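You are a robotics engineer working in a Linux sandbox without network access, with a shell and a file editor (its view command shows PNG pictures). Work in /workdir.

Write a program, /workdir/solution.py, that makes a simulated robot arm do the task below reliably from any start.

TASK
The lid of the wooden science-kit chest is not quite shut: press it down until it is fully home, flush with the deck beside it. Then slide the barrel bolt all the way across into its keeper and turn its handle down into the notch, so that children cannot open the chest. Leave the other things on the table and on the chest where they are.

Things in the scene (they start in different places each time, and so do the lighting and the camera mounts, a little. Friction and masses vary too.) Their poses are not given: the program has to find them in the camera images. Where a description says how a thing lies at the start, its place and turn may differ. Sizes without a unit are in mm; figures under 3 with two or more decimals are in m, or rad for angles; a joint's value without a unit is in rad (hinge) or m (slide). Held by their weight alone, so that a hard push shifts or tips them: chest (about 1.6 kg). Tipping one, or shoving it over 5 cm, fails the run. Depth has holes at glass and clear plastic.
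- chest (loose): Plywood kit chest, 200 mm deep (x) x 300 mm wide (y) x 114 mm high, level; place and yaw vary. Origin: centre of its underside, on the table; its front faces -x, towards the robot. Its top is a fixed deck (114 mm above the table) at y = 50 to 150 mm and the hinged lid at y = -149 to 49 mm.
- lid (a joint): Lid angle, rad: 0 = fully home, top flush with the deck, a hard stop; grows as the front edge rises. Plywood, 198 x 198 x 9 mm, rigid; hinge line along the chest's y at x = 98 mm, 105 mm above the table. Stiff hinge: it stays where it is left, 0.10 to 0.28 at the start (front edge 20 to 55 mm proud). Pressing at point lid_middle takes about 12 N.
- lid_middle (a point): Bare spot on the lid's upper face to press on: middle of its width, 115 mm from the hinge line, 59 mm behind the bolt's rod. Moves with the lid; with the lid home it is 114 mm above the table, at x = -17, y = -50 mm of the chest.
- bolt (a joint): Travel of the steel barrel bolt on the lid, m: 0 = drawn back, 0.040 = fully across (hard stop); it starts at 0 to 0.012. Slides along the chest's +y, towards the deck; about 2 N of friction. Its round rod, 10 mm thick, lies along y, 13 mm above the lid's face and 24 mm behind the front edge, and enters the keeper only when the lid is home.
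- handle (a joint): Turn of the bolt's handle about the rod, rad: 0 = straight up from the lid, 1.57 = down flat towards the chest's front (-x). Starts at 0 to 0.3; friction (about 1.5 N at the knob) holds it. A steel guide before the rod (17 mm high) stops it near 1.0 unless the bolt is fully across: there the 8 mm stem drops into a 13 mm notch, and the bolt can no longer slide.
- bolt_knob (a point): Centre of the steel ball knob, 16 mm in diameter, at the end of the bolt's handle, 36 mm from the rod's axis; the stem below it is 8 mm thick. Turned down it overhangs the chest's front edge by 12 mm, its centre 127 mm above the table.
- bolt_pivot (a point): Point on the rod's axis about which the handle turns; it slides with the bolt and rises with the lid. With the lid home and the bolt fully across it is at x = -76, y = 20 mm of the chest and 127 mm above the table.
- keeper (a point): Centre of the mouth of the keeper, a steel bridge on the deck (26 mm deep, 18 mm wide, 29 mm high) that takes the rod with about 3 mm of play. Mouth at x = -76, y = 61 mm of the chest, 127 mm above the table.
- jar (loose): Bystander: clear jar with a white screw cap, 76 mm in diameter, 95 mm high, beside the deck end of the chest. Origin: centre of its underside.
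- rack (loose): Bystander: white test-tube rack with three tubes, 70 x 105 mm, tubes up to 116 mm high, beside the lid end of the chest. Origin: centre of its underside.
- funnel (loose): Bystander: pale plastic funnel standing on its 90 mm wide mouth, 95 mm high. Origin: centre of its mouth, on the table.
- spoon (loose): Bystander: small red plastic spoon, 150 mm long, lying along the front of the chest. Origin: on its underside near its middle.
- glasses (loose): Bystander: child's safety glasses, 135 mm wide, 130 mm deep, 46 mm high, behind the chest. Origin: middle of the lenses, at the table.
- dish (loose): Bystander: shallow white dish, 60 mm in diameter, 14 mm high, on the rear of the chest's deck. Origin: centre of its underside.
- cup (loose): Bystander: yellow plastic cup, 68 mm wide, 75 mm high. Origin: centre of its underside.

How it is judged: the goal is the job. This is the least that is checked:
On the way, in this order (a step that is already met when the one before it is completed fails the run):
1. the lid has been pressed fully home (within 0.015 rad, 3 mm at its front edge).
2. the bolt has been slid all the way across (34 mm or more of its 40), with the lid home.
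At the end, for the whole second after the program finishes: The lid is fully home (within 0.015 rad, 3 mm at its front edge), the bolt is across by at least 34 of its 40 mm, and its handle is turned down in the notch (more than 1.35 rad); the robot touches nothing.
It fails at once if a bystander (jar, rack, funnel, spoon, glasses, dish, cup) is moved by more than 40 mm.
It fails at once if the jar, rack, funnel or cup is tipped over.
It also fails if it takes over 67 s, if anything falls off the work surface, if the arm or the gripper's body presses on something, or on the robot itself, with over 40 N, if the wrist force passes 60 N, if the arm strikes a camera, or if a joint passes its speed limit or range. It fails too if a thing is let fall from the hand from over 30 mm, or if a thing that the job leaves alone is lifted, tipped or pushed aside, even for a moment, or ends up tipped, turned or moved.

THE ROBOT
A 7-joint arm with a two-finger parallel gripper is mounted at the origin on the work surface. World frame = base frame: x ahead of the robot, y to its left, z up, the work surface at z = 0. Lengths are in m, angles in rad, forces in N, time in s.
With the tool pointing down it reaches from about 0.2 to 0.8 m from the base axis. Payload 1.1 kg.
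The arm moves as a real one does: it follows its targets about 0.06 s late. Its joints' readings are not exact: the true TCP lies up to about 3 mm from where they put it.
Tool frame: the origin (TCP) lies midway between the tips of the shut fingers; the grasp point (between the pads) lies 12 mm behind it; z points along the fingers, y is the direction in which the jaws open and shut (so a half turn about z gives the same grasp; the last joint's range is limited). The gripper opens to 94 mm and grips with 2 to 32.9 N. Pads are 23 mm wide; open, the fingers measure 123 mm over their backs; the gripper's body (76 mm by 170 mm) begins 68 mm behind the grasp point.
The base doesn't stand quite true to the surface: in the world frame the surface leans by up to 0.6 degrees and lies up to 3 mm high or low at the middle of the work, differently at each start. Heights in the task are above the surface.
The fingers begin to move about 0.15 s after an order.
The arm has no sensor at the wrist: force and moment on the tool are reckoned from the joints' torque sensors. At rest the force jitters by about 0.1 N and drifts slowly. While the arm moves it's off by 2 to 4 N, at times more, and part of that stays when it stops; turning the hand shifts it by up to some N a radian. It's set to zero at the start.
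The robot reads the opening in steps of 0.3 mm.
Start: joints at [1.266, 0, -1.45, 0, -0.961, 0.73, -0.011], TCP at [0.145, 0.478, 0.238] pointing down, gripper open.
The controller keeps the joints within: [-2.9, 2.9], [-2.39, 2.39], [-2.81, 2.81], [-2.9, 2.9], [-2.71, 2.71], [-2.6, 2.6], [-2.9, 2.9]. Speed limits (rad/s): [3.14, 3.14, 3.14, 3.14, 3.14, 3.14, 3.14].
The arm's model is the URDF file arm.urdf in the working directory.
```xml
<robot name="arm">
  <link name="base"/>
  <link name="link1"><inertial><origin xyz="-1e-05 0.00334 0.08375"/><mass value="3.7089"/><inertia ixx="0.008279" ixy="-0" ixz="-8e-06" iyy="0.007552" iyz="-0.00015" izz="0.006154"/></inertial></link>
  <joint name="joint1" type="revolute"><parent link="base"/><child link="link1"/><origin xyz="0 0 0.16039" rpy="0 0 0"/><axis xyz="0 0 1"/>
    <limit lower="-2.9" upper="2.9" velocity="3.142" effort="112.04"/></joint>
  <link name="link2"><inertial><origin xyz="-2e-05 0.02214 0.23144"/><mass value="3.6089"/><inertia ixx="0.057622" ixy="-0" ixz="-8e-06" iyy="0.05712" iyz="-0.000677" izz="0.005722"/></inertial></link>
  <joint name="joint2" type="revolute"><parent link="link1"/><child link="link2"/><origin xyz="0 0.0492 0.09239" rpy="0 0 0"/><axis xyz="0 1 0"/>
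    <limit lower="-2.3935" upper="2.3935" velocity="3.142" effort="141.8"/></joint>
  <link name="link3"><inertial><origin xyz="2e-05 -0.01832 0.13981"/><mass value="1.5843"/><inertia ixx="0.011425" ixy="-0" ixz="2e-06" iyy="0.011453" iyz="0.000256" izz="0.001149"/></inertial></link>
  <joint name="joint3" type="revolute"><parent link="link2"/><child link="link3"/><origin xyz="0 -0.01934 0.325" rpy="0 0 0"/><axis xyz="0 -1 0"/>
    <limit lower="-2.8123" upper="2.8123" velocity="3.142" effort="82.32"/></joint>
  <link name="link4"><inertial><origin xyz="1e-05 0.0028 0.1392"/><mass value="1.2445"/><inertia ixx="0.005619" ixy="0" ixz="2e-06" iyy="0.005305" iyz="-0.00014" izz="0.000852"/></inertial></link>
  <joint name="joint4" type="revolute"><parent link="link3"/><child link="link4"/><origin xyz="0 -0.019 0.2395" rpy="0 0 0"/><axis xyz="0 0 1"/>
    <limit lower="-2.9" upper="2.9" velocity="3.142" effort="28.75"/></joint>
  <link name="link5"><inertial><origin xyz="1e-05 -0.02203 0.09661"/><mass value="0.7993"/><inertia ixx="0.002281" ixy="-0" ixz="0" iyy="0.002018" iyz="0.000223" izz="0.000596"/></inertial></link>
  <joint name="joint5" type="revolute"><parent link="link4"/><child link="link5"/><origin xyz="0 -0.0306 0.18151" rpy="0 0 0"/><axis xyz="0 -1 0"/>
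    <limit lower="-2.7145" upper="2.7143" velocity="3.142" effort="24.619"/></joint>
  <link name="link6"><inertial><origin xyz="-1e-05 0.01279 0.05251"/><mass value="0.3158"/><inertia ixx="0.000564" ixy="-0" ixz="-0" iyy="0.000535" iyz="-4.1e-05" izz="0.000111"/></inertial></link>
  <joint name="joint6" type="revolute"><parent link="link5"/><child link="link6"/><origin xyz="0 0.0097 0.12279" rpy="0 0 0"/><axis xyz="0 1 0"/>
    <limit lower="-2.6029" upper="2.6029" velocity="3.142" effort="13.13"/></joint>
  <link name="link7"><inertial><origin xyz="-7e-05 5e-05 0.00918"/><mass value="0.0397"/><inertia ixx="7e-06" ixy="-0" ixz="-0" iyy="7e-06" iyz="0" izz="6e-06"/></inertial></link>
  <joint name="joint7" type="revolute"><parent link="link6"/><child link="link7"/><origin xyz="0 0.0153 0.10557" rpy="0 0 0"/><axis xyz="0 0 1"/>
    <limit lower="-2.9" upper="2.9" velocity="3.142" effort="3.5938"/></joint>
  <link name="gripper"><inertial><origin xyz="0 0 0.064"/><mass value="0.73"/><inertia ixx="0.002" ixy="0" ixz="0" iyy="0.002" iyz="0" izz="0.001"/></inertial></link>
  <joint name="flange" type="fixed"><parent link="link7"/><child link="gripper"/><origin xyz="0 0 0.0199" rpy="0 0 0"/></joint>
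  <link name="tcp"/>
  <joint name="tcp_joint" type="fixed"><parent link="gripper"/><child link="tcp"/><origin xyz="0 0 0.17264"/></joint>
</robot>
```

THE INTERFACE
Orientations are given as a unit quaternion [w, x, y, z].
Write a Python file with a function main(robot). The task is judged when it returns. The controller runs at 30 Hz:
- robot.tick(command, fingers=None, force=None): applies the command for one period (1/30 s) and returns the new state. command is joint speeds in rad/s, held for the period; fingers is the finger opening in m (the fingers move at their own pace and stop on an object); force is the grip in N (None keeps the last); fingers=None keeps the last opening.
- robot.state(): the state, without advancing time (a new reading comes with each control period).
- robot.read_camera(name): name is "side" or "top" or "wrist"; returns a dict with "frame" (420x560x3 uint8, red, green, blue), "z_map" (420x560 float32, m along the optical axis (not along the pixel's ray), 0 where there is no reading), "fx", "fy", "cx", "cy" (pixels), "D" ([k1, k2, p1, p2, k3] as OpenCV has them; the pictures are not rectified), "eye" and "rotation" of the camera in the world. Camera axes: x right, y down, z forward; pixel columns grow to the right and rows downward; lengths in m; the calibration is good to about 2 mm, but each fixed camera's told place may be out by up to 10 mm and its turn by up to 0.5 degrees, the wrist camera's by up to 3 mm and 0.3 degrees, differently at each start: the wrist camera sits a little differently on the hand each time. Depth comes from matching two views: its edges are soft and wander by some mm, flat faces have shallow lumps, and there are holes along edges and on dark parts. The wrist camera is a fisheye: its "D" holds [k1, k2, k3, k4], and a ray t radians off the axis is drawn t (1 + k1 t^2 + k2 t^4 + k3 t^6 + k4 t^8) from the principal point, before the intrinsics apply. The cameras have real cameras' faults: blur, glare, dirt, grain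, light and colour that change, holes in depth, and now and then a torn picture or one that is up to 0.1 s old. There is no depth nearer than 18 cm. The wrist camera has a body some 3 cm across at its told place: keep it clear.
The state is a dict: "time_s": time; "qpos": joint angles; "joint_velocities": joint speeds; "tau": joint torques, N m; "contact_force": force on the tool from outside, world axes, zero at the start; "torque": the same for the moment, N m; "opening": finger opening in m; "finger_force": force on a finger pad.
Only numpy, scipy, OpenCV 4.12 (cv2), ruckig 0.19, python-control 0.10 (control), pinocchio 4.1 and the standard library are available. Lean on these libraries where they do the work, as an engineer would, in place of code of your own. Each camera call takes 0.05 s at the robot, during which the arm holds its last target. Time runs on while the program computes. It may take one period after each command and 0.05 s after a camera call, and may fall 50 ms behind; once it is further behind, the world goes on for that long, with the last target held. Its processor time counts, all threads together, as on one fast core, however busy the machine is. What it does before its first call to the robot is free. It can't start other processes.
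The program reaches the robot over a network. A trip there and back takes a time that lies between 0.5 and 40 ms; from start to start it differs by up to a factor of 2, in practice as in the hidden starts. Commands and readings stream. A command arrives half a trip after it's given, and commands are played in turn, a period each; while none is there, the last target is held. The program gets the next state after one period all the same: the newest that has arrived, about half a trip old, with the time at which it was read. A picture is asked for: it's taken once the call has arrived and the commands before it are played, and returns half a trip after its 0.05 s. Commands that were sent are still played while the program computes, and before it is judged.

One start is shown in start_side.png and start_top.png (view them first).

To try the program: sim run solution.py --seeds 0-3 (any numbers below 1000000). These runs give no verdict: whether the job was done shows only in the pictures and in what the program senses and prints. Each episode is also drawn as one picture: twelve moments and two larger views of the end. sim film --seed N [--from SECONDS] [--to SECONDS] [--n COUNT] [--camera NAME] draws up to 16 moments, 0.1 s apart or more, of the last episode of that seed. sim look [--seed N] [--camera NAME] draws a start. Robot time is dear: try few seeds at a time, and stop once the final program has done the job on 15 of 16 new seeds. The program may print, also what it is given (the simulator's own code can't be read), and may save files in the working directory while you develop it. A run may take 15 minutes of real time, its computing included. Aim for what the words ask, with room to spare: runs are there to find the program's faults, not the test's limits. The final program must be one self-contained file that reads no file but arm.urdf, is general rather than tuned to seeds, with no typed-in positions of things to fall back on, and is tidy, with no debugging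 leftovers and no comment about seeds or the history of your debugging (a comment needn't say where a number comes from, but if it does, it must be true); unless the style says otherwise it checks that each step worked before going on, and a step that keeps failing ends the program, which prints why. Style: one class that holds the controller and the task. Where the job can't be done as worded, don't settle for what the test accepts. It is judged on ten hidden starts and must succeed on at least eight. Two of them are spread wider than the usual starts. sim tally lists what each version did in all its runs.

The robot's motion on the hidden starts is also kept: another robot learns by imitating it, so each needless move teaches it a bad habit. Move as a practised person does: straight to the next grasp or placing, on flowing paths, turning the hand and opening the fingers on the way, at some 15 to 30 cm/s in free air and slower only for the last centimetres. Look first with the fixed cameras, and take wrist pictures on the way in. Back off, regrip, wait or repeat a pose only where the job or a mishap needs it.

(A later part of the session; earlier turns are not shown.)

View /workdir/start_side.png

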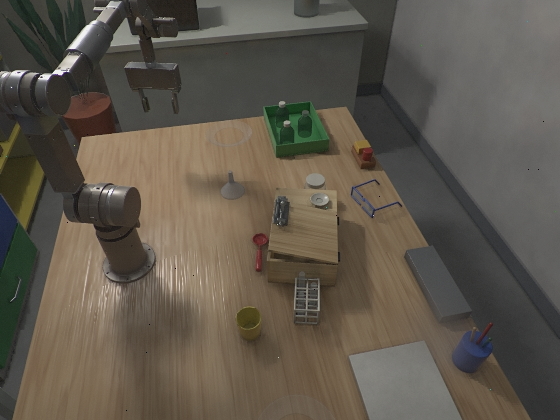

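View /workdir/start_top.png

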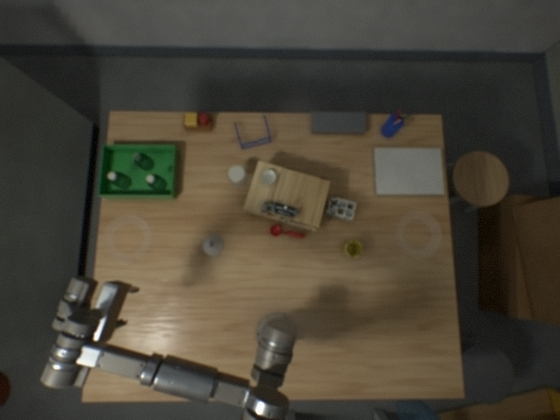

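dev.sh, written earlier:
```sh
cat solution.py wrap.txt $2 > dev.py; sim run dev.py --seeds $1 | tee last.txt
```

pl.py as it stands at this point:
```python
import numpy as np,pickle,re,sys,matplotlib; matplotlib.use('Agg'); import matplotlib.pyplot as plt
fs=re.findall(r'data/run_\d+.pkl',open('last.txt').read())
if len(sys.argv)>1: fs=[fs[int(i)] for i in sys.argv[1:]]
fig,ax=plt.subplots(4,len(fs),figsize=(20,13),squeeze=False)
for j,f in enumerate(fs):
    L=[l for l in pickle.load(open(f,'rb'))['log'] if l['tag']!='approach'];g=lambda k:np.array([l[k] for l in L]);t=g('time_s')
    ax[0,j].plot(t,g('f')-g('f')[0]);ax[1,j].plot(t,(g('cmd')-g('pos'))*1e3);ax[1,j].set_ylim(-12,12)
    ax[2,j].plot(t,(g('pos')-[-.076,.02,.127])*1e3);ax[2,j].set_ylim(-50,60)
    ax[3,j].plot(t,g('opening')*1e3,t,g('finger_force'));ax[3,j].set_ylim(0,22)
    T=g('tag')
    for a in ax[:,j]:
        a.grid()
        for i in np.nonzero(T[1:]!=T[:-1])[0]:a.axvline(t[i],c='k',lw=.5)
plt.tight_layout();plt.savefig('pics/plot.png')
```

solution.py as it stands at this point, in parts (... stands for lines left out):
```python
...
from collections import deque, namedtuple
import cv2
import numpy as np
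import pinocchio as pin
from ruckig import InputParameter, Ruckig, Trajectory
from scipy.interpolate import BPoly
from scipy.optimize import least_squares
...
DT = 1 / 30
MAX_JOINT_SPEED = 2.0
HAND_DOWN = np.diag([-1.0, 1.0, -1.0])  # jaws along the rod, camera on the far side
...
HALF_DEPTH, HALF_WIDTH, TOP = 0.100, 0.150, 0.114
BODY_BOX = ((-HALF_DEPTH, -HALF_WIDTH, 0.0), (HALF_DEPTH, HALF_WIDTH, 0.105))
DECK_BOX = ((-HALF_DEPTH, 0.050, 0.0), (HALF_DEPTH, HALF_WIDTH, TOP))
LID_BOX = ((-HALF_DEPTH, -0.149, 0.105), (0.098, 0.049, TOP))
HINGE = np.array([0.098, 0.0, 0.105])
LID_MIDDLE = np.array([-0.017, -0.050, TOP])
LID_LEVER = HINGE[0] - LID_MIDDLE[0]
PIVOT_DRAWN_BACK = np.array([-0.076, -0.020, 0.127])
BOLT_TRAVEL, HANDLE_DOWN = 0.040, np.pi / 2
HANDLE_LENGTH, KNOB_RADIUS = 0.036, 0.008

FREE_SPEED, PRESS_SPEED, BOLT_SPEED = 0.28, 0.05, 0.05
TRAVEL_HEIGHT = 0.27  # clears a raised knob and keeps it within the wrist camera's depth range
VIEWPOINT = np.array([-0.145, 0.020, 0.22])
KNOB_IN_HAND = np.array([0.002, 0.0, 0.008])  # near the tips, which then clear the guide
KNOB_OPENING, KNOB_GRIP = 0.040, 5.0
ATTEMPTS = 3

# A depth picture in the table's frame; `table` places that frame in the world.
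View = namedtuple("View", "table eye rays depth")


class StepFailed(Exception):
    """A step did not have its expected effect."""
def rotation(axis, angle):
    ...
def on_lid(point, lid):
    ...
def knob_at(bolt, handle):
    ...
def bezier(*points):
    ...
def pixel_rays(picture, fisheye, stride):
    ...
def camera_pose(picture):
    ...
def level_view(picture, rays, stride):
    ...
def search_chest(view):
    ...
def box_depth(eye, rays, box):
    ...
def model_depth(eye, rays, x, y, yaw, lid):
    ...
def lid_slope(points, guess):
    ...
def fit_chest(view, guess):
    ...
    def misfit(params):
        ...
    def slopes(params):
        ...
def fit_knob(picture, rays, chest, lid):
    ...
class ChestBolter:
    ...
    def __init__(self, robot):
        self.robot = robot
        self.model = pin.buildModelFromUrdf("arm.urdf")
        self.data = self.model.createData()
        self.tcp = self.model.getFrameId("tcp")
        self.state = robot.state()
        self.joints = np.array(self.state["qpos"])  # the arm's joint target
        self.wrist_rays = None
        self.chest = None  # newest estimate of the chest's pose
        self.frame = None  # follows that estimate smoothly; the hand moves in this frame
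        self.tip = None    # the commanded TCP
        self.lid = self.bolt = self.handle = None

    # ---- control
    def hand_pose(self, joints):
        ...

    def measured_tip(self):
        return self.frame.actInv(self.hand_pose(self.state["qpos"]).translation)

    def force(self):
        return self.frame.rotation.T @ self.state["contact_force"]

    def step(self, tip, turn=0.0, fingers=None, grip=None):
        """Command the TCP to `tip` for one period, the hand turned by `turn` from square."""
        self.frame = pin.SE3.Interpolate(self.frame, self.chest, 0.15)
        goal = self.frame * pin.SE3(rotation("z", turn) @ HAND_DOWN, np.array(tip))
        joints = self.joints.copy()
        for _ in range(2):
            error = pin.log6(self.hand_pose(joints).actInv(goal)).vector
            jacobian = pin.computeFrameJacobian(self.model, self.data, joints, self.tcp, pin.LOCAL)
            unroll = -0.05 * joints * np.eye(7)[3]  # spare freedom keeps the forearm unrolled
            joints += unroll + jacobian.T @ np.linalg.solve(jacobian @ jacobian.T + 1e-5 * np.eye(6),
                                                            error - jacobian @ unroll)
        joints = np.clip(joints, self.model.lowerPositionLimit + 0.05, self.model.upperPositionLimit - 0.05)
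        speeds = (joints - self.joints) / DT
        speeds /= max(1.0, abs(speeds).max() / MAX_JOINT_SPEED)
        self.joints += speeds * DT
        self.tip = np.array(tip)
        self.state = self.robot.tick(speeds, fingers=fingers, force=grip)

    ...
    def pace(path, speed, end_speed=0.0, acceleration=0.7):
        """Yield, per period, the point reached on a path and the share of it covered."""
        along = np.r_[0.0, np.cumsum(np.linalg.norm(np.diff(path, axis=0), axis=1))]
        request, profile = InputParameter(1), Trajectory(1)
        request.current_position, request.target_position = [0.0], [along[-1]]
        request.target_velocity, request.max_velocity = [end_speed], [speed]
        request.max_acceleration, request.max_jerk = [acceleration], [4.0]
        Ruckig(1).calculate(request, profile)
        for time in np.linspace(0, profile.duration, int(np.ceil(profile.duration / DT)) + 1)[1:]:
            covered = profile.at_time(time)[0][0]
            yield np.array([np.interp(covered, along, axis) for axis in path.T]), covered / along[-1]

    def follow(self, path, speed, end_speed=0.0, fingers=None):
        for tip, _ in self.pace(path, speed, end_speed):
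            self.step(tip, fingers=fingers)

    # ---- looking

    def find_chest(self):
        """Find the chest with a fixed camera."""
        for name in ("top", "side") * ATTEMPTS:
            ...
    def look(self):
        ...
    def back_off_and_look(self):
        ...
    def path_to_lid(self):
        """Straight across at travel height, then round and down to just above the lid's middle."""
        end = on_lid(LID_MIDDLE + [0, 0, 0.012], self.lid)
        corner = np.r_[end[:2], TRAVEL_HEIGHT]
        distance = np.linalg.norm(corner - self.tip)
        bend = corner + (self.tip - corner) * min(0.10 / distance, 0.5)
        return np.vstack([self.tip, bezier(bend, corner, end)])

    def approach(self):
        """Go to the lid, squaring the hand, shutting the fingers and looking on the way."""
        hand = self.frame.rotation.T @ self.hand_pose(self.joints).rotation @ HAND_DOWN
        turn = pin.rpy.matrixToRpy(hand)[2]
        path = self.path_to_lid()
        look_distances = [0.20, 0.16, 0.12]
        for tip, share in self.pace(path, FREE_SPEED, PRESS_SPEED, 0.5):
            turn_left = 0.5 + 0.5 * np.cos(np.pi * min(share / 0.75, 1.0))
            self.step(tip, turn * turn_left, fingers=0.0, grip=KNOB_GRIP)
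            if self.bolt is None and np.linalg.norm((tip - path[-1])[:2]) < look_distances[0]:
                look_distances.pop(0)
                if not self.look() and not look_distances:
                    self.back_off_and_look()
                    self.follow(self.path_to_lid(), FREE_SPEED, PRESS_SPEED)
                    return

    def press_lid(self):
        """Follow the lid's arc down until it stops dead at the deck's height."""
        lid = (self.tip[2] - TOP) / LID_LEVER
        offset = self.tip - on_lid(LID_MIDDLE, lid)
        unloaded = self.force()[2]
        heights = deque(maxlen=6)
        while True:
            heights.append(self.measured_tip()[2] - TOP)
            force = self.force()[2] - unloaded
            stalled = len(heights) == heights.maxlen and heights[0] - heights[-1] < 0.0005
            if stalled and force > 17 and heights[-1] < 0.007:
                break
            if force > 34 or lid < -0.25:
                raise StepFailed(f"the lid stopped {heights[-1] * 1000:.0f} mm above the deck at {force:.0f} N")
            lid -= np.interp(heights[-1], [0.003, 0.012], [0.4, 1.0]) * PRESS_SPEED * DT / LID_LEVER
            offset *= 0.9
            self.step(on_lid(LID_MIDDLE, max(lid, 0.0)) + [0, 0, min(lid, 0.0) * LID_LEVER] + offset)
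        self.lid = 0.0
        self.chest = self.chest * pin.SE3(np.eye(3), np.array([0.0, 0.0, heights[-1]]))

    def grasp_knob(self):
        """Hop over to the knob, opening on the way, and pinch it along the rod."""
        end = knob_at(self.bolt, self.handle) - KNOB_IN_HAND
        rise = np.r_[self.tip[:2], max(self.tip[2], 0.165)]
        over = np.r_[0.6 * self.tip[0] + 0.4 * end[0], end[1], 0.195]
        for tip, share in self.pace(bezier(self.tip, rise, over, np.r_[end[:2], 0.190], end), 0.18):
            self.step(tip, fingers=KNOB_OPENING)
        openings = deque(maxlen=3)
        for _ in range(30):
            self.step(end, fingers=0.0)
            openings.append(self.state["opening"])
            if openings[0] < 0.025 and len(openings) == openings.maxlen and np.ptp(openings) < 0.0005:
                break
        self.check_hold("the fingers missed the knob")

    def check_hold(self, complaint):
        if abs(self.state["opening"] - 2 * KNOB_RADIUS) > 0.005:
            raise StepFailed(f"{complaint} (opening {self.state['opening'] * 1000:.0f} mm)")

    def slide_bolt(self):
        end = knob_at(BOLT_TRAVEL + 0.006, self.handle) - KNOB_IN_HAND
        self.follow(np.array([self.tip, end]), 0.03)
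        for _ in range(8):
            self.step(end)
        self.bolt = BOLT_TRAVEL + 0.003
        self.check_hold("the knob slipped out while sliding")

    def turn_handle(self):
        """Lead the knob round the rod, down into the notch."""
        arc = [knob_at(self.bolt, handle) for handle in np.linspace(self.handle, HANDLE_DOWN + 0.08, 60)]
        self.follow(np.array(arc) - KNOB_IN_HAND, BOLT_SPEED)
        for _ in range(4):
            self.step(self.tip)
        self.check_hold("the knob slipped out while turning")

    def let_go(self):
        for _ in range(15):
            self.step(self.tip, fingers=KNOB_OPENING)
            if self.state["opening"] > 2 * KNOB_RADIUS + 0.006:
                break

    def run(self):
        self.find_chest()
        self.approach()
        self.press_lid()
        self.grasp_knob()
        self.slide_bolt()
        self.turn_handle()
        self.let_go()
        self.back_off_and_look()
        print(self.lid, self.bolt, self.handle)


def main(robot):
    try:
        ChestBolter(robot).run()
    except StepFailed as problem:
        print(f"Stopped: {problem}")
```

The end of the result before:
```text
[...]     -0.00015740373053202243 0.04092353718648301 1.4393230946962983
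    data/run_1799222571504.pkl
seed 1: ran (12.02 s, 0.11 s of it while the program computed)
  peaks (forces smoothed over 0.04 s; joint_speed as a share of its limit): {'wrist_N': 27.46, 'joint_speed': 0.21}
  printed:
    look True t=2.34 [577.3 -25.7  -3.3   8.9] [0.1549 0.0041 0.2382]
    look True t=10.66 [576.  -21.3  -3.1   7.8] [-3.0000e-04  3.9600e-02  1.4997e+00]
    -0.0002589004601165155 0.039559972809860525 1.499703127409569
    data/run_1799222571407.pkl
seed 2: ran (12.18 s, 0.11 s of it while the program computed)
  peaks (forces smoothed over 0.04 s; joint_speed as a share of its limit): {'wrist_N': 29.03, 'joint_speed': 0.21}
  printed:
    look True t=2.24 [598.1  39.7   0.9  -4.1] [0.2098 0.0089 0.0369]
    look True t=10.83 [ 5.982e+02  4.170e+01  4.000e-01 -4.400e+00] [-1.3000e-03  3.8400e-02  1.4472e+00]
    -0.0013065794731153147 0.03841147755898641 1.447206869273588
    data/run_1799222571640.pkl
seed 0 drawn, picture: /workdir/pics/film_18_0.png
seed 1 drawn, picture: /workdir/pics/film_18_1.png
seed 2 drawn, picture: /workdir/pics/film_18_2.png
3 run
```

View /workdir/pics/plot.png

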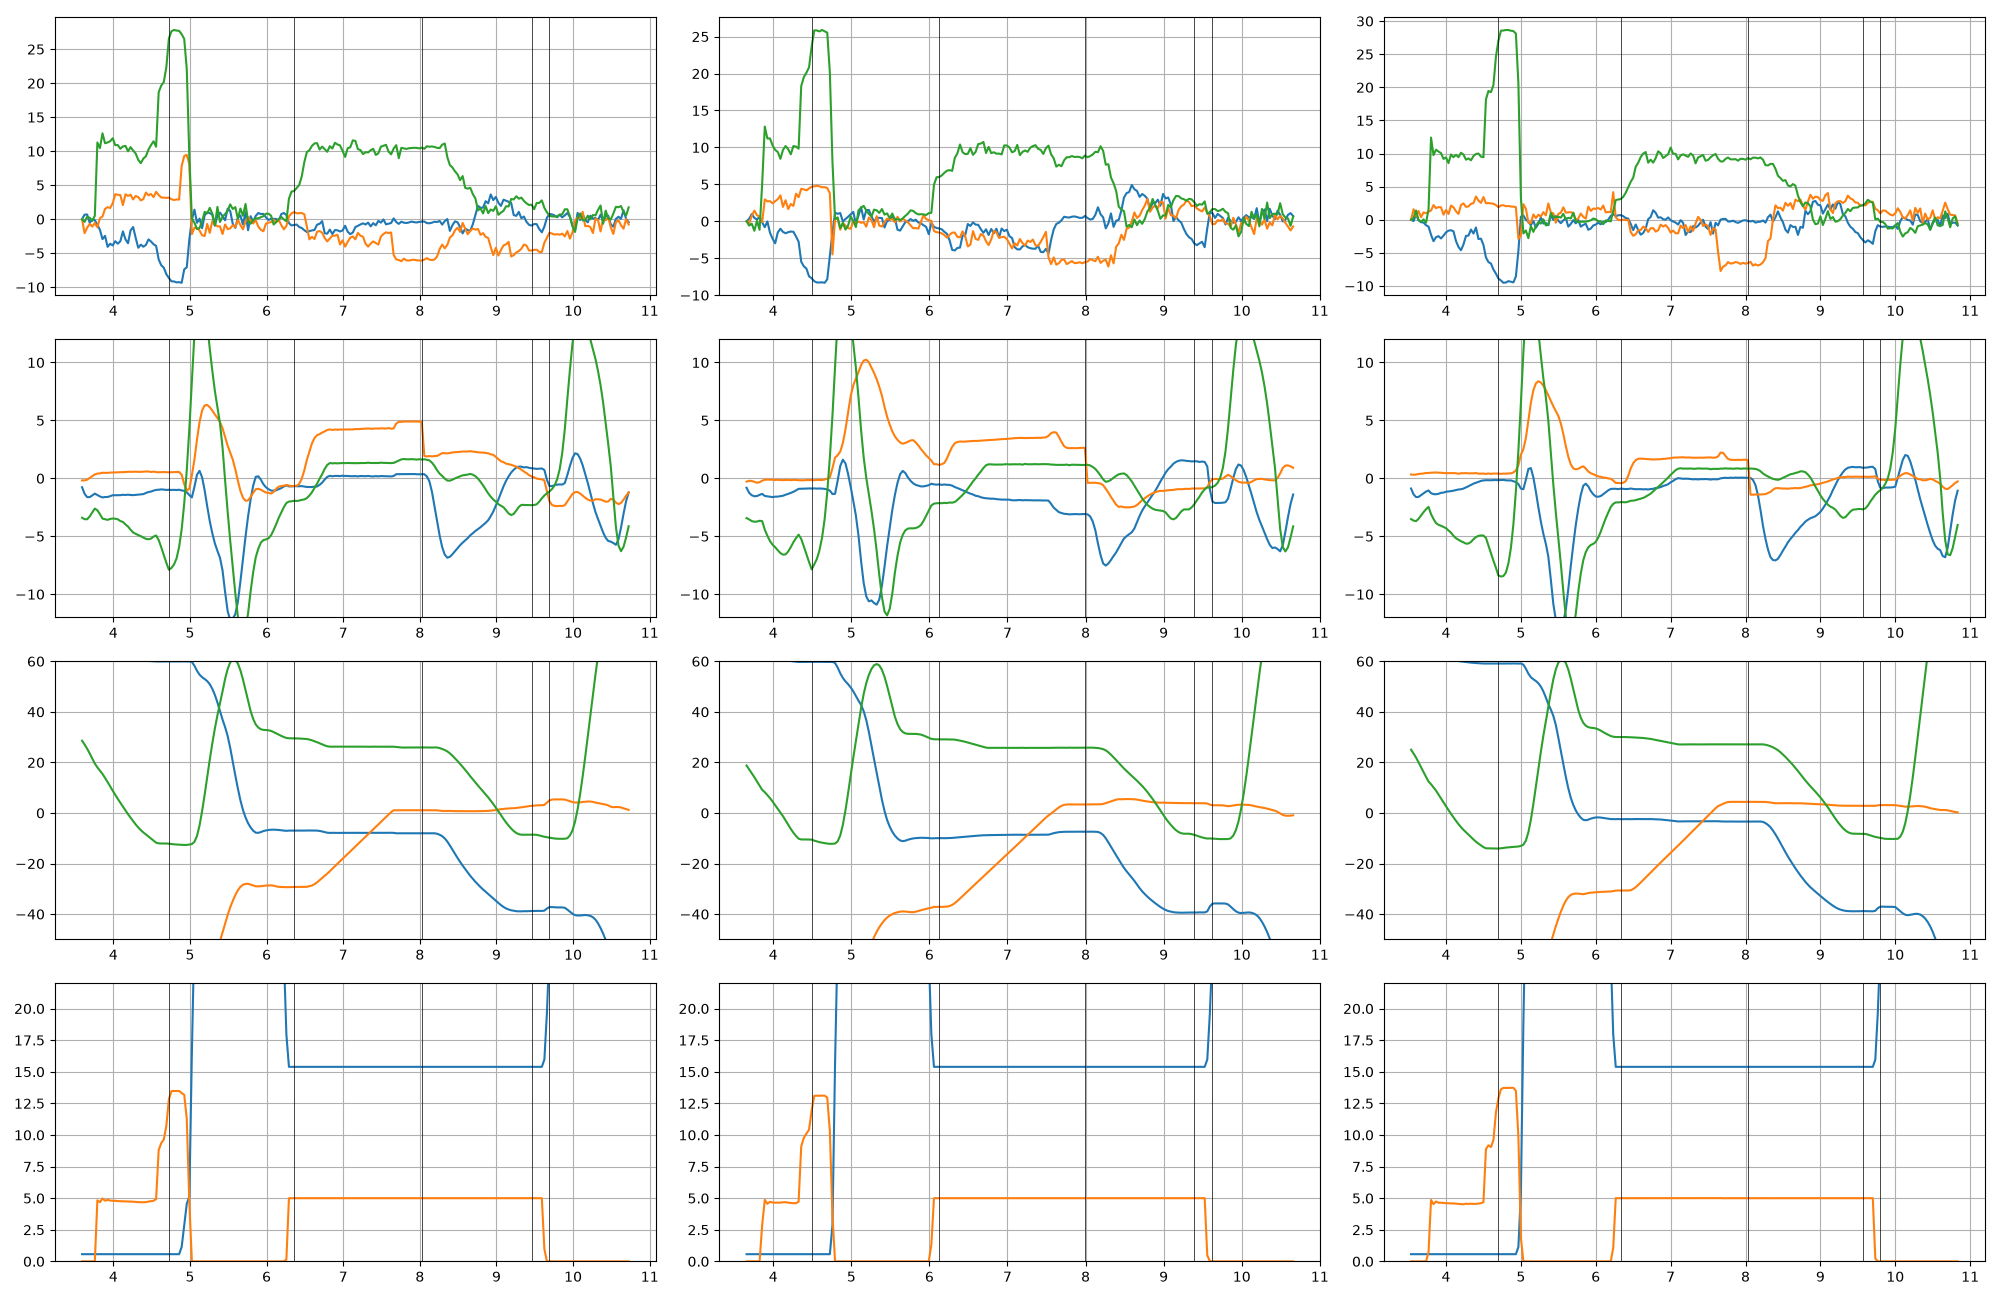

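```bash
cd /workdir; cat > v4.py <<'E'
import numpy as np,pickle,re,glob,matplotlib; matplotlib.use('Agg'); import matplotlib.pyplot as plt
fs=re.findall(r'data/run_\d+.pkl',open('last.txt').read())
fs=[fs[0],fs[2],sorted(glob.glob('data/p1_*'))[0]]
fig,ax=plt.subplots(7,3,figsize=(20,15))
for j,f in enumerate(fs):
    L=pickle.load(open(f,'rb'))['log'];g=lambda k:np.array([l[k] for l in L]);t=g('time_s');qc=g('qc');q=g('qpos')
    for i in range(7):
        e=np.interp(t-.06,t,qc[:,i])-q[:,i]
        ax[i,j].plot(t,e*1e3);ax[i,j].plot(t,np.gradient(qc[:,i])*30*30,lw=.7);ax[i,j].set_ylim(-15,15);ax[i,j].grid()
    print(q[-1],q[200])
plt.tight_layout();plt.savefig('pics/plot.png')
E
python v4.py
```

View /workdir/pics/plot.png

View /workdir/pics/film_18_0.png

```text
[ 0.07242044 -0.18353724 -1.63329014  0.01097258 -1.03005245  0.65954782
  0.43314032] [-0.01344551 -0.01811572 -1.63884503  0.00716899 -0.93006349  0.59626595
  0.34982372]
[ 0.13584426 -0.10803233 -1.57815543  0.00388854 -0.99548641  0.6725161
  0.2069921 ] [ 0.07859193  0.0899833  -1.53798766  0.00442131 -0.88539776  0.62634546
  0.15067492]
[ 9.68204515e-02 -1.18818681e-01 -1.63537460e+00 -5.85688273e-04
 -9.88979183e-01  6.31887700e-01  1.62216183e-01] [-1.00092472e-02  3.14681696e-01 -1.29594122e+00  6.61573258e-04
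 -8.11471555e-01  7.19664021e-01  5.55349579e-02]
```

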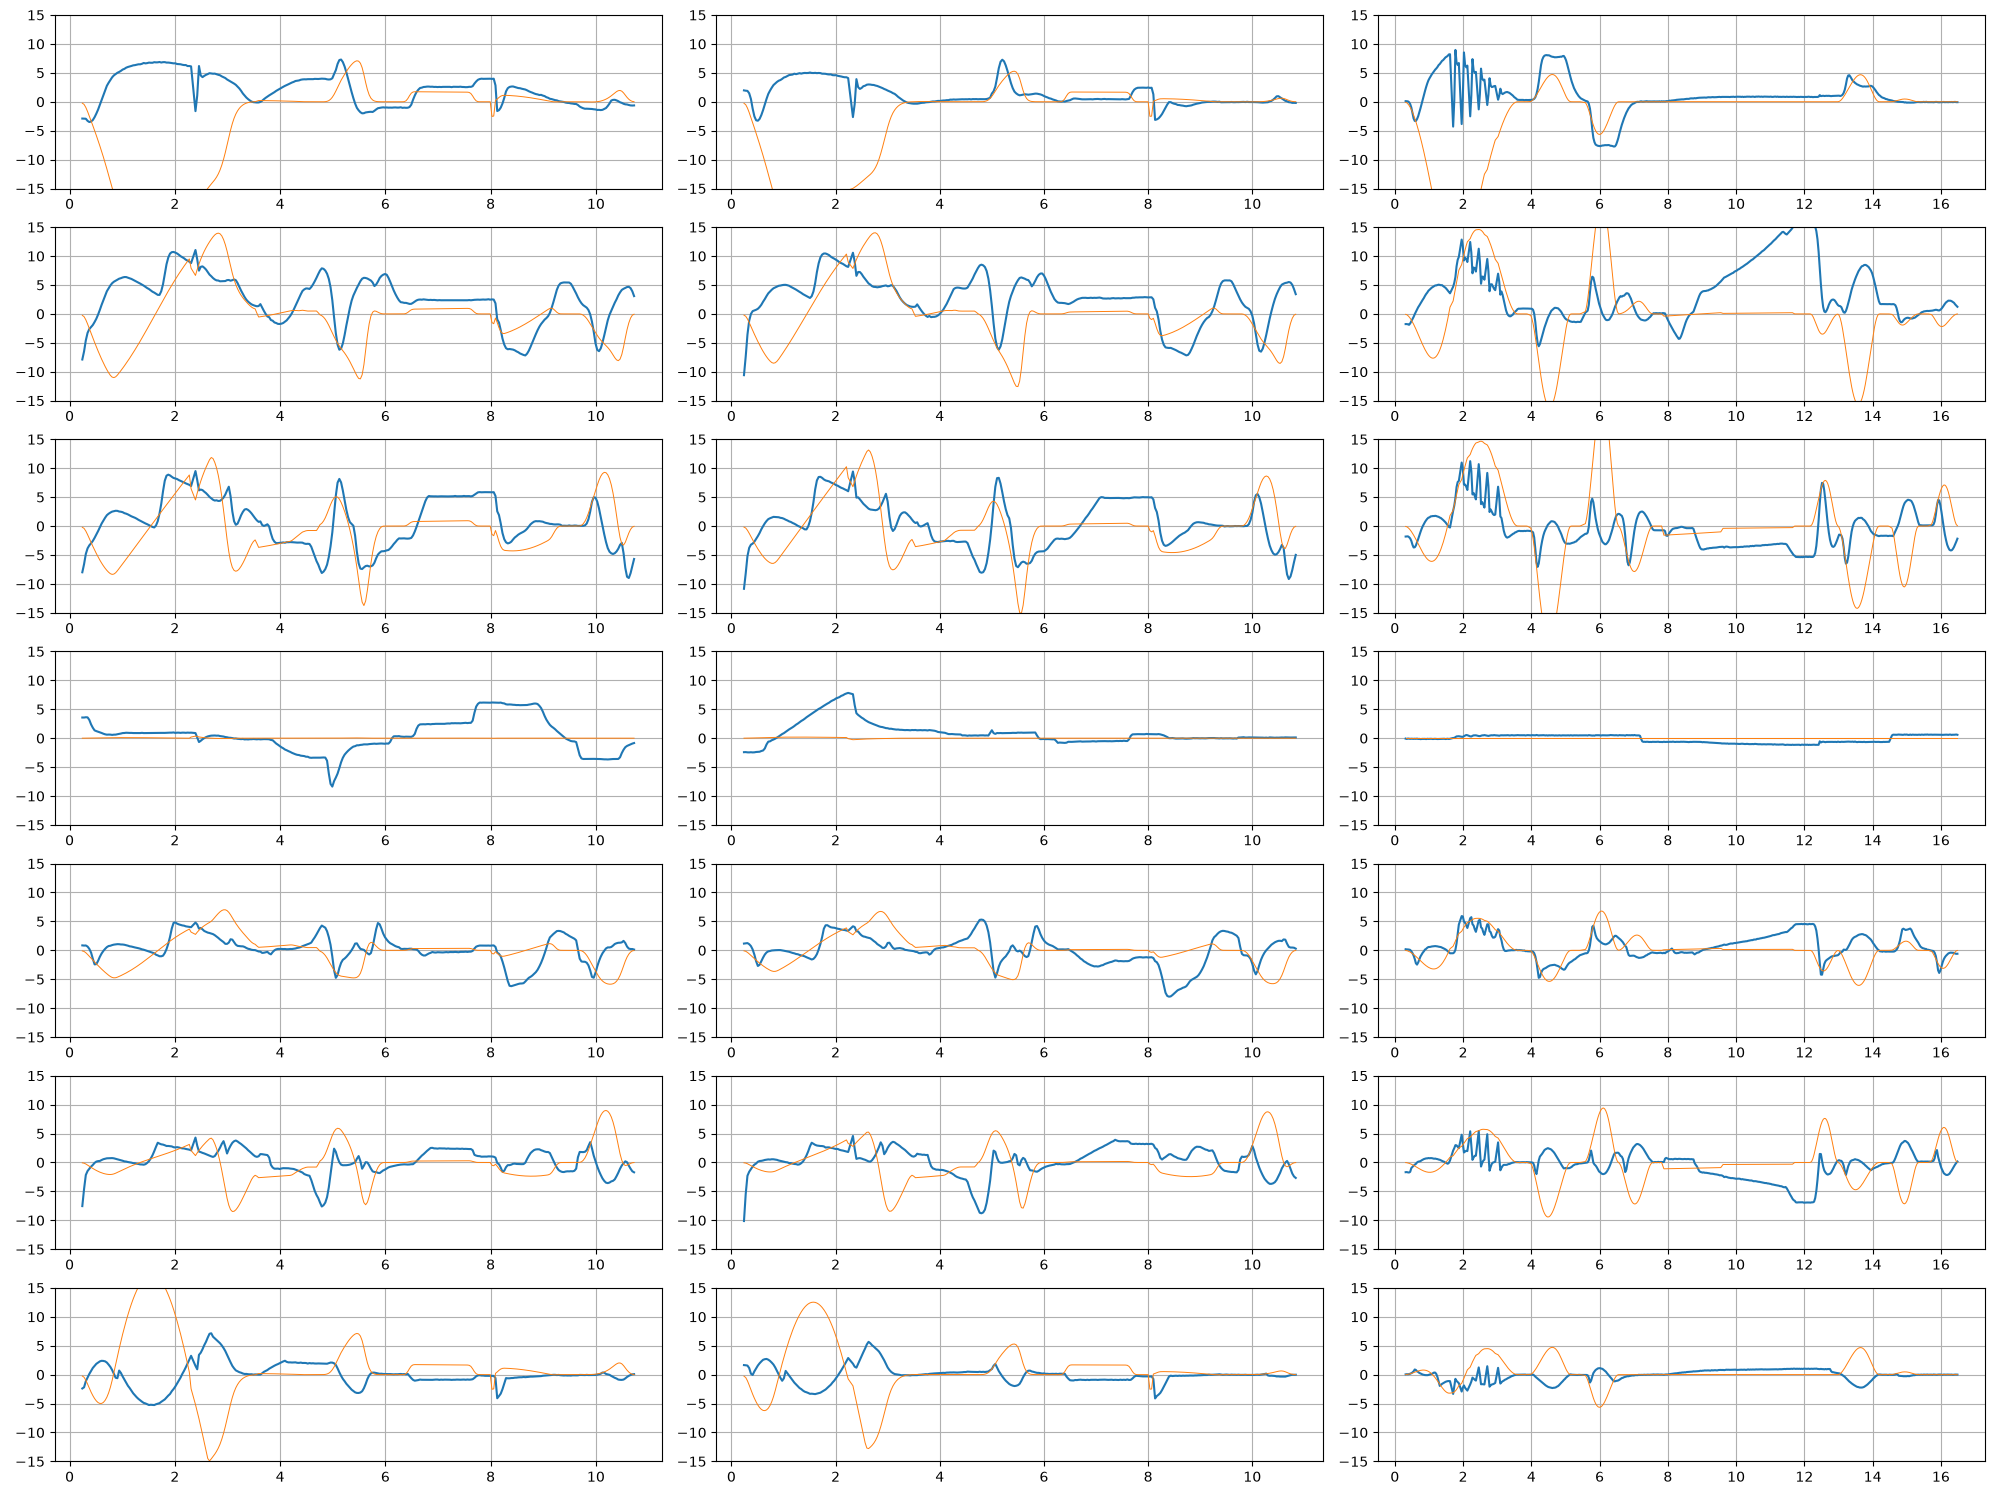

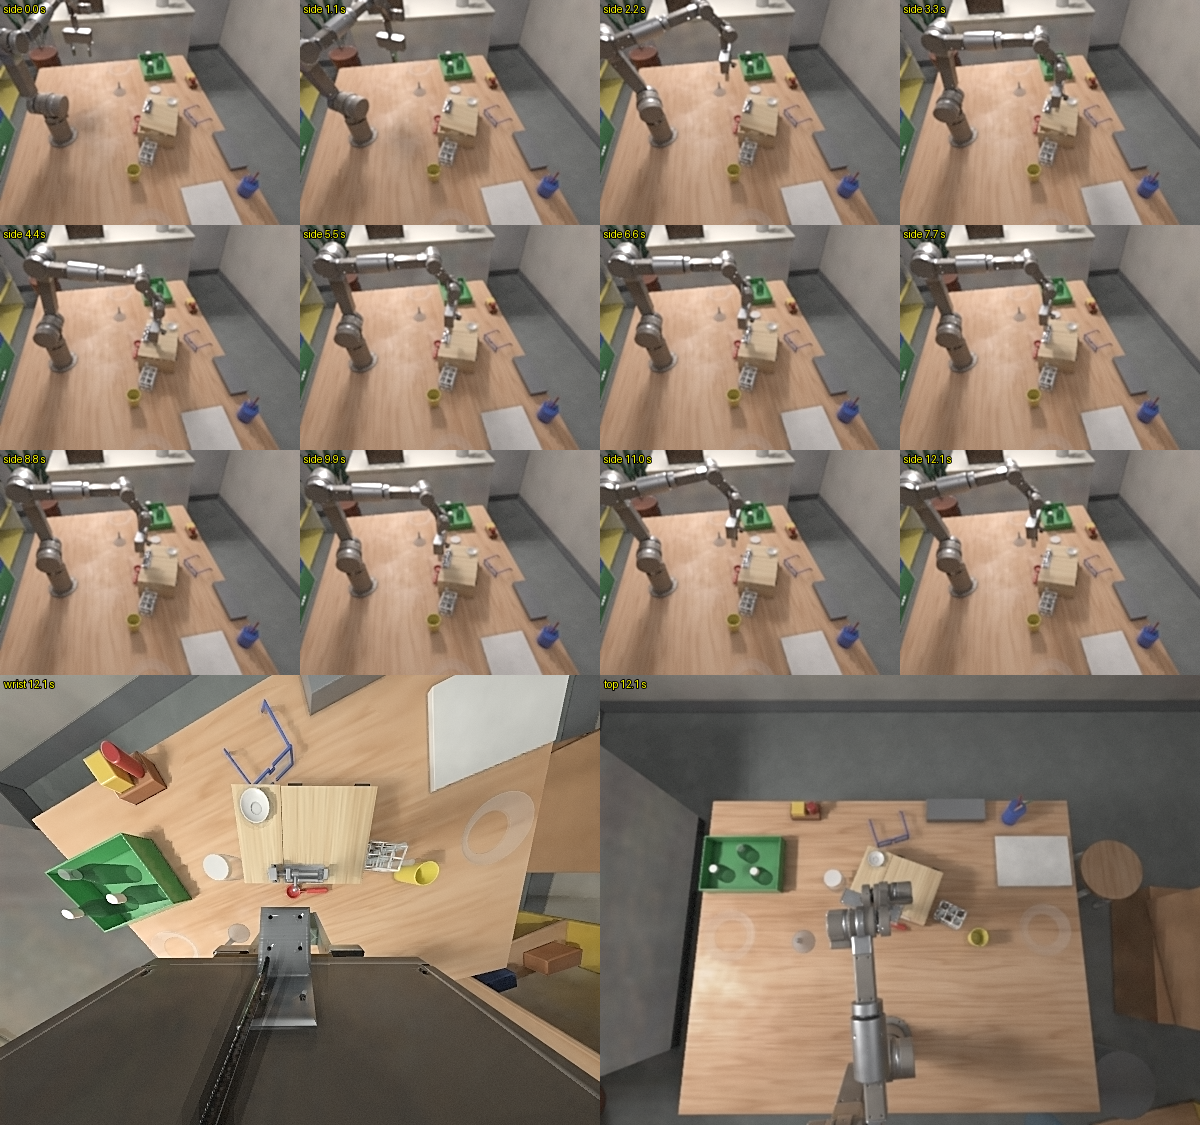

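```bash
cd /workdir; python - <<'E'
s=open('solution.py').read()
def rep(a,b):
    global s
    assert a in s,a
    s=s.replace(a,b)
rep('FREE_SPEED, PRESS_SPEED, BOLT_SPEED = 0.28, 0.05, 0.05','FREE_SPEED, HOP_SPEED, WORK_SPEED, FEEL_SPEED = 0.28, 0.20, 0.06, 0.015')
rep('[0.002, 0.0, 0.008]','[0.002, 0.0, 0.007]')
rep('''def step(self, tip, turn=0.0, fingers=None, grip=None):
        """Command the TCP to `tip` for one period, the hand turned by `turn` from square."""''','''def step(self, tip, turn=(0.0, 0.0, 0.0), fingers=None, grip=None):
        """Command the TCP to `tip` for one period; `turn` is the hand's rotation vector from square."""''')
rep('rotation("z", turn) @ HAND_DOWN','pin.exp3(np.array(turn)) @ HAND_DOWN')
rep('[acceleration], [4.0]','[acceleration], [5.0]')
rep('''    def follow(self, path, speed, end_speed=0.0, fingers=None):
        for tip, _ in self.pace(path, speed, end_speed):
            self.step(tip, fingers=fingers)
''','''    def follow(self, path, speed, end_speed=0.0, fingers=None):
        for tip, _ in self.pace(path, speed, end_speed):
            self.step(tip, fingers=fingers)
''')
rep('''        self.lid = self.bolt = self.handle = None
''','''        self.lid = self.bolt = self.handle = None
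        self.idle_force = np.zeros(3)  # the force reading with the hand free
''')
rep('''        return self.frame.rotation.T @ self.state["contact_force"]
''','''        return self.frame.rotation.T @ (self.state["contact_force"] - self.idle_force)

    def learn_idle_force(self):
        """Track the reading's offset, which changes with the arm's pose. The hand must be free."""
        self.idle_force += 0.2 * (self.state["contact_force"] - self.idle_force)
''')
rep('''        for tip, _ in self.pace(path, speed, end_speed):
            self.step(tip, fingers=fingers)
''','''        for tip, _ in self.pace(path, speed, end_speed):
            self.step(tip, fingers=fingers)
''')
s=s[:s.index('    def approach(self):')]+'''    def approach(self):
        """Go to the lid, squaring the hand, shutting the fingers and looking on the way."""
        turn = pin.log3(self.frame.rotation.T @ self.hand_pose(self.joints).rotation @ HAND_DOWN)
        path = self.path_to_lid()
        look_distances = [0.20, 0.16, 0.12]
        for tip, share in self.pace(path, FREE_SPEED, WORK_SPEED, 0.5):
            turn_left = 0.5 + 0.5 * np.cos(np.pi * min(share / 0.7, 1.0))
            self.step(tip, turn * turn_left, fingers=0.0, grip=KNOB_GRIP)
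            self.learn_idle_force()
            if self.bolt is None and np.linalg.norm((tip - path[-1])[:2]) < look_distances[0]:
                look_distances.pop(0)
                if not self.look() and not look_distances:
                    self.back_off_and_look()
                    self.follow(self.path_to_lid(), FREE_SPEED, WORK_SPEED)
                    return

    def press_lid(self):
        """Follow the lid's arc down until it stops dead at the deck's height."""
        lid = (self.tip[2] - TOP) / LID_LEVER
        offset = self.tip - on_lid(LID_MIDDLE, lid)
        heights = deque(maxlen=5)
        while True:
            height, force = self.measured_tip()[2] - TOP, self.force()[2]
            heights.append(height)
            stalled = len(heights) == heights.maxlen and heights[0] - height < 0.0004
            if height < 0.007 and force > (18 if stalled else 30):
                break
            if force > 30 or lid < -0.25:
                raise StepFailed(f"the press ended {height * 1000:.0f} mm above the deck at {force:.0f} N")
            lid -= np.interp(height, [0.003, 0.012], [0.02, WORK_SPEED]) * DT / LID_LEVER
            offset *= 0.9
            self.step(on_lid(LID_MIDDLE, max(lid, 0.0)) + [0, 0, min(lid, 0.0) * LID_LEVER] + offset)
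        self.lid = 0.0
        self.chest = self.chest * pin.SE3(np.eye(3), np.array([0.0, 0.0, height]))  # touch beats sight

    def grasp_knob(self):
        """Hop over to the knob, opening on the way, and pinch it along the rod."""
        end = knob_at(self.bolt, self.handle) - KNOB_IN_HAND
        rise = np.r_[self.tip[:2], max(self.tip[2], 0.165)]
        over = np.r_[0.6 * self.tip[0] + 0.4 * end[0], end[1], 0.195]
        for tip, share in self.pace(bezier(self.tip, rise, over, np.r_[end[:2], 0.190], end), HOP_SPEED):
            self.step(tip, fingers=KNOB_OPENING if share > 0.02 else None)
            if share > 0.4:
                if np.linalg.norm(self.force()) > 12:
                    raise StepFailed("the fingers met something on the way to the knob")
                self.learn_idle_force()
        openings = deque(maxlen=3)
        for _ in range(30):
            self.step(end, fingers=0.0)
            openings.append(self.state["opening"])
            if openings[0] < 0.025 and len(openings) == openings.maxlen and np.ptp(openings) < 0.0005:
                break
        self.check_hold("the fingers missed the knob")

    def check_hold(self, complaint):
        if abs(self.state["opening"] - 2 * KNOB_RADIUS) > 0.005:
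            raise StepFailed(f"{complaint} (opening {self.state['opening'] * 1000:.0f} mm)")

    def slide_bolt(self):
        """Slide the bolt across, feeling for its stop so as not to shove the chest."""
        self.handle = min(self.handle, 0.8)  # off the guide, should it lie there
        nearly = knob_at(max(BOLT_TRAVEL - 0.003, self.bolt + 0.001), self.handle) - KNOB_IN_HAND
        across = knob_at(BOLT_TRAVEL, self.handle)[1]
        drag = deque([2.0] * 4, maxlen=14)
        for tip, _ in self.pace(np.array([self.tip, nearly]), WORK_SPEED, FEEL_SPEED, 0.3):
            self.step(tip)
            drag.append(-self.force()[1])
        while self.measured_tip()[1] < across + 0.005 and self.tip[1] < across + 0.012:
            self.step(self.tip + [0, FEEL_SPEED * DT, 0])
            drag.append(-self.force()[1])
            *before, previous, latest = drag
            if self.measured_tip()[1] > across - 0.005 and min(previous, latest) > np.median(before) + 2.0:
                break
        if self.measured_tip()[1] < across - 0.005:
            raise StepFailed("the bolt stuck short of its stop")
        self.check_hold("the knob slipped out while sliding")

    def turn_handle(self):
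        """Lead the knob round the rod, keeping the bolt at its stop, until the handle bottoms."""
        stop = self.measured_tip()[1]
        lead = self.tip[1] - stop

        def lead_knob(x, z):
            # The lead that the arm needs to stay at the stop changes with its joints' friction.
            nonlocal lead
            lead += 0.15 * (stop + 0.0003 - self.measured_tip()[1]) - 0.15 * max(lead - 0.002, 0.0)
            self.step([x, stop + max(lead, -0.003), z])

        angles = np.linspace(min(self.handle, HANDLE_DOWN - 0.1), HANDLE_DOWN, 60)
        arc = np.array([knob_at(BOLT_TRAVEL, angle) for angle in angles]) - KNOB_IN_HAND
        for (x, _, z), _ in self.pace(arc, WORK_SPEED, 2 * FEEL_SPEED, 0.3):
            lead_knob(x, z)
        while self.force()[2] < 6 and self.measured_tip()[2] > TOP + 0.001 and self.tip[2] > TOP - 0.006:
            lead_knob(self.tip[0], self.tip[2] - 2 * FEEL_SPEED * DT)
        self.check_hold("the knob slipped out while turning")

    def let_go(self):
        for _ in range(15):
            if not KNOB_RADIUS < self.state["opening"] < 2 * KNOB_RADIUS + 0.006:
                break
            self.step(self.tip, fingers=KNOB_OPENING)

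    def run(self):
        self.find_chest()
        self.approach()
        for _ in range(ATTEMPTS):
            try:
                if self.lid > LID_HOME:
                    self.press_lid()
                self.grasp_knob()
                if self.handle < HANDLE_IN_NOTCH:
                    self.slide_bolt()
                self.turn_handle()
            except StepFailed as problem:
                print(f"Mishap: {problem}")
            self.let_go()
            self.back_off_and_look()
            seen = f"lid {self.lid:.3f} rad, bolt {self.bolt * 1000:.0f} mm, handle {self.handle:.2f} rad"
            if self.lid <= LID_HOME and self.bolt > BOLT_ACROSS and self.handle > HANDLE_HOME:
                print(f"The chest is bolted: {seen}")
                return
            print(f"Not bolted yet: {seen}")
            if self.lid > LID_HOME:
                self.follow(self.path_to_lid(), FREE_SPEED, WORK_SPEED, fingers=0.0)
        raise StepFailed(f"the chest is still not bolted after {ATTEMPTS} attempts")


def main(robot):
    try:
        ChestBolter(robot).run()
    except StepFailed as problem:
        print(f"Stopped: {problem}")
'''
# the return to the lid belongs to the next attempt, not to the end of the last one
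rep('''        for _ in range(ATTEMPTS):
            try:
                if self.lid > LID_HOME:
''','''        for attempt in range(ATTEMPTS):
            try:
                if self.lid > LID_HOME:
                    if attempt > 0:
                        self.follow(self.path_to_lid(), FREE_SPEED, WORK_SPEED, fingers=0.0)
''')
rep('''            if self.lid > LID_HOME:
                self.follow(self.path_to_lid(), FREE_SPEED, WORK_SPEED, fingers=0.0)
        raise''','''        raise''')
rep('ATTEMPTS = 3\n','''LID_HOME, BOLT_ACROSS, HANDLE_HOME = 0.008, 0.036, 1.43  # what the last look must show
HANDLE_IN_NOTCH = 1.3
ATTEMPTS = 3
''')
open('solution.py','w').write(s)
E
sed -i 's/ax\[0,j\].plot(t,g(.f.)-g(.f.)\[0\])/ax[0,j].plot(t,g("f"))/' pl.py
sed -i '1a np.set_printoptions(suppress=True)' wrap.txt
sh dev.sh 1-4; python pl.py
```

View /workdir/pics/plot.png

```text
seed 1: ran (10.92 s, 0.11 s of it while the program computed)
  peaks (forces smoothed over 0.04 s; joint_speed as a share of its limit): {'wrist_N': 24.9, 'joint_speed': 0.22}
  printed:
    look True t=2.31 [577.3 -25.3  -3.3   8.6] [0.1558 0.0029 0.2324]
    look True t=9.56 [577.3 -24.   -3.1   8.8] [0.0002 0.0389 1.5606]
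    The chest is bolted: lid 0.000 rad, bolt 39 mm, handle 1.56 rad
    data/run_1799222693843.pkl
seed 2: ran (11.28 s, 0.11 s of it while the program computed)
  peaks (forces smoothed over 0.04 s; joint_speed as a share of its limit): {'wrist_N': 26.05, 'joint_speed': 0.21}
  printed:
    look True t=2.21 [597.9  39.9   0.7  -4. ] [0.2071 0.0088 0.0352]
    look True t=9.93 [598.   41.5   0.4  -4.5] [0.0009 0.0403 1.5966]
    The chest is bolted: lid 0.001 rad, bolt 40 mm, handle 1.60 rad
    data/run_1799222694197.pkl
seed 3: ran (11.92 s, 0.11 s of it while the program computed)
  peaks (forces smoothed over 0.04 s; joint_speed as a share of its limit): {'wrist_N': 25.55, 'joint_speed': 0.22}
  printed:
    look True t=2.71 [ 612.8 -111.9   -0.1   11.5] [0.1165 0.0055 0.1165]
    look True t=10.57 [ 612.7 -111.2    0.1   11.4] [0.0008 0.0406 1.5944]
    The chest is bolted: lid 0.001 rad, bolt 41 mm, handle 1.59 rad
    data/run_1799222695045.pkl
seed 4: ran (11.43 s, 0.1 s of it while the program computed)
  peaks (forces smoothed over 0.04 s; joint_speed as a share of its limit): {'wrist_N': 27.15, 'joint_speed': 0.22}
  printed:
    look True t=2.47 [608.  -67.6   1.7  -9.6] [0.21   0.0054 0.231 ]
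    look True t=10.08 [608.  -67.6   1.8  -9.6] [0.0004 0.042  1.6078]
    The chest is bolted: lid 0.000 rad, bolt 42 mm, handle 1.61 rad
    data/run_1799222695130.pkl
seed 1 drawn, picture: /workdir/pics/film_22_1.png
seed 2 drawn, picture: /workdir/pics/film_22_2.png
seed 3 drawn, picture: /workdir/pics/film_22_3.png
seed 4 drawn, picture: /workdir/pics/film_22_4.png
4 run
```

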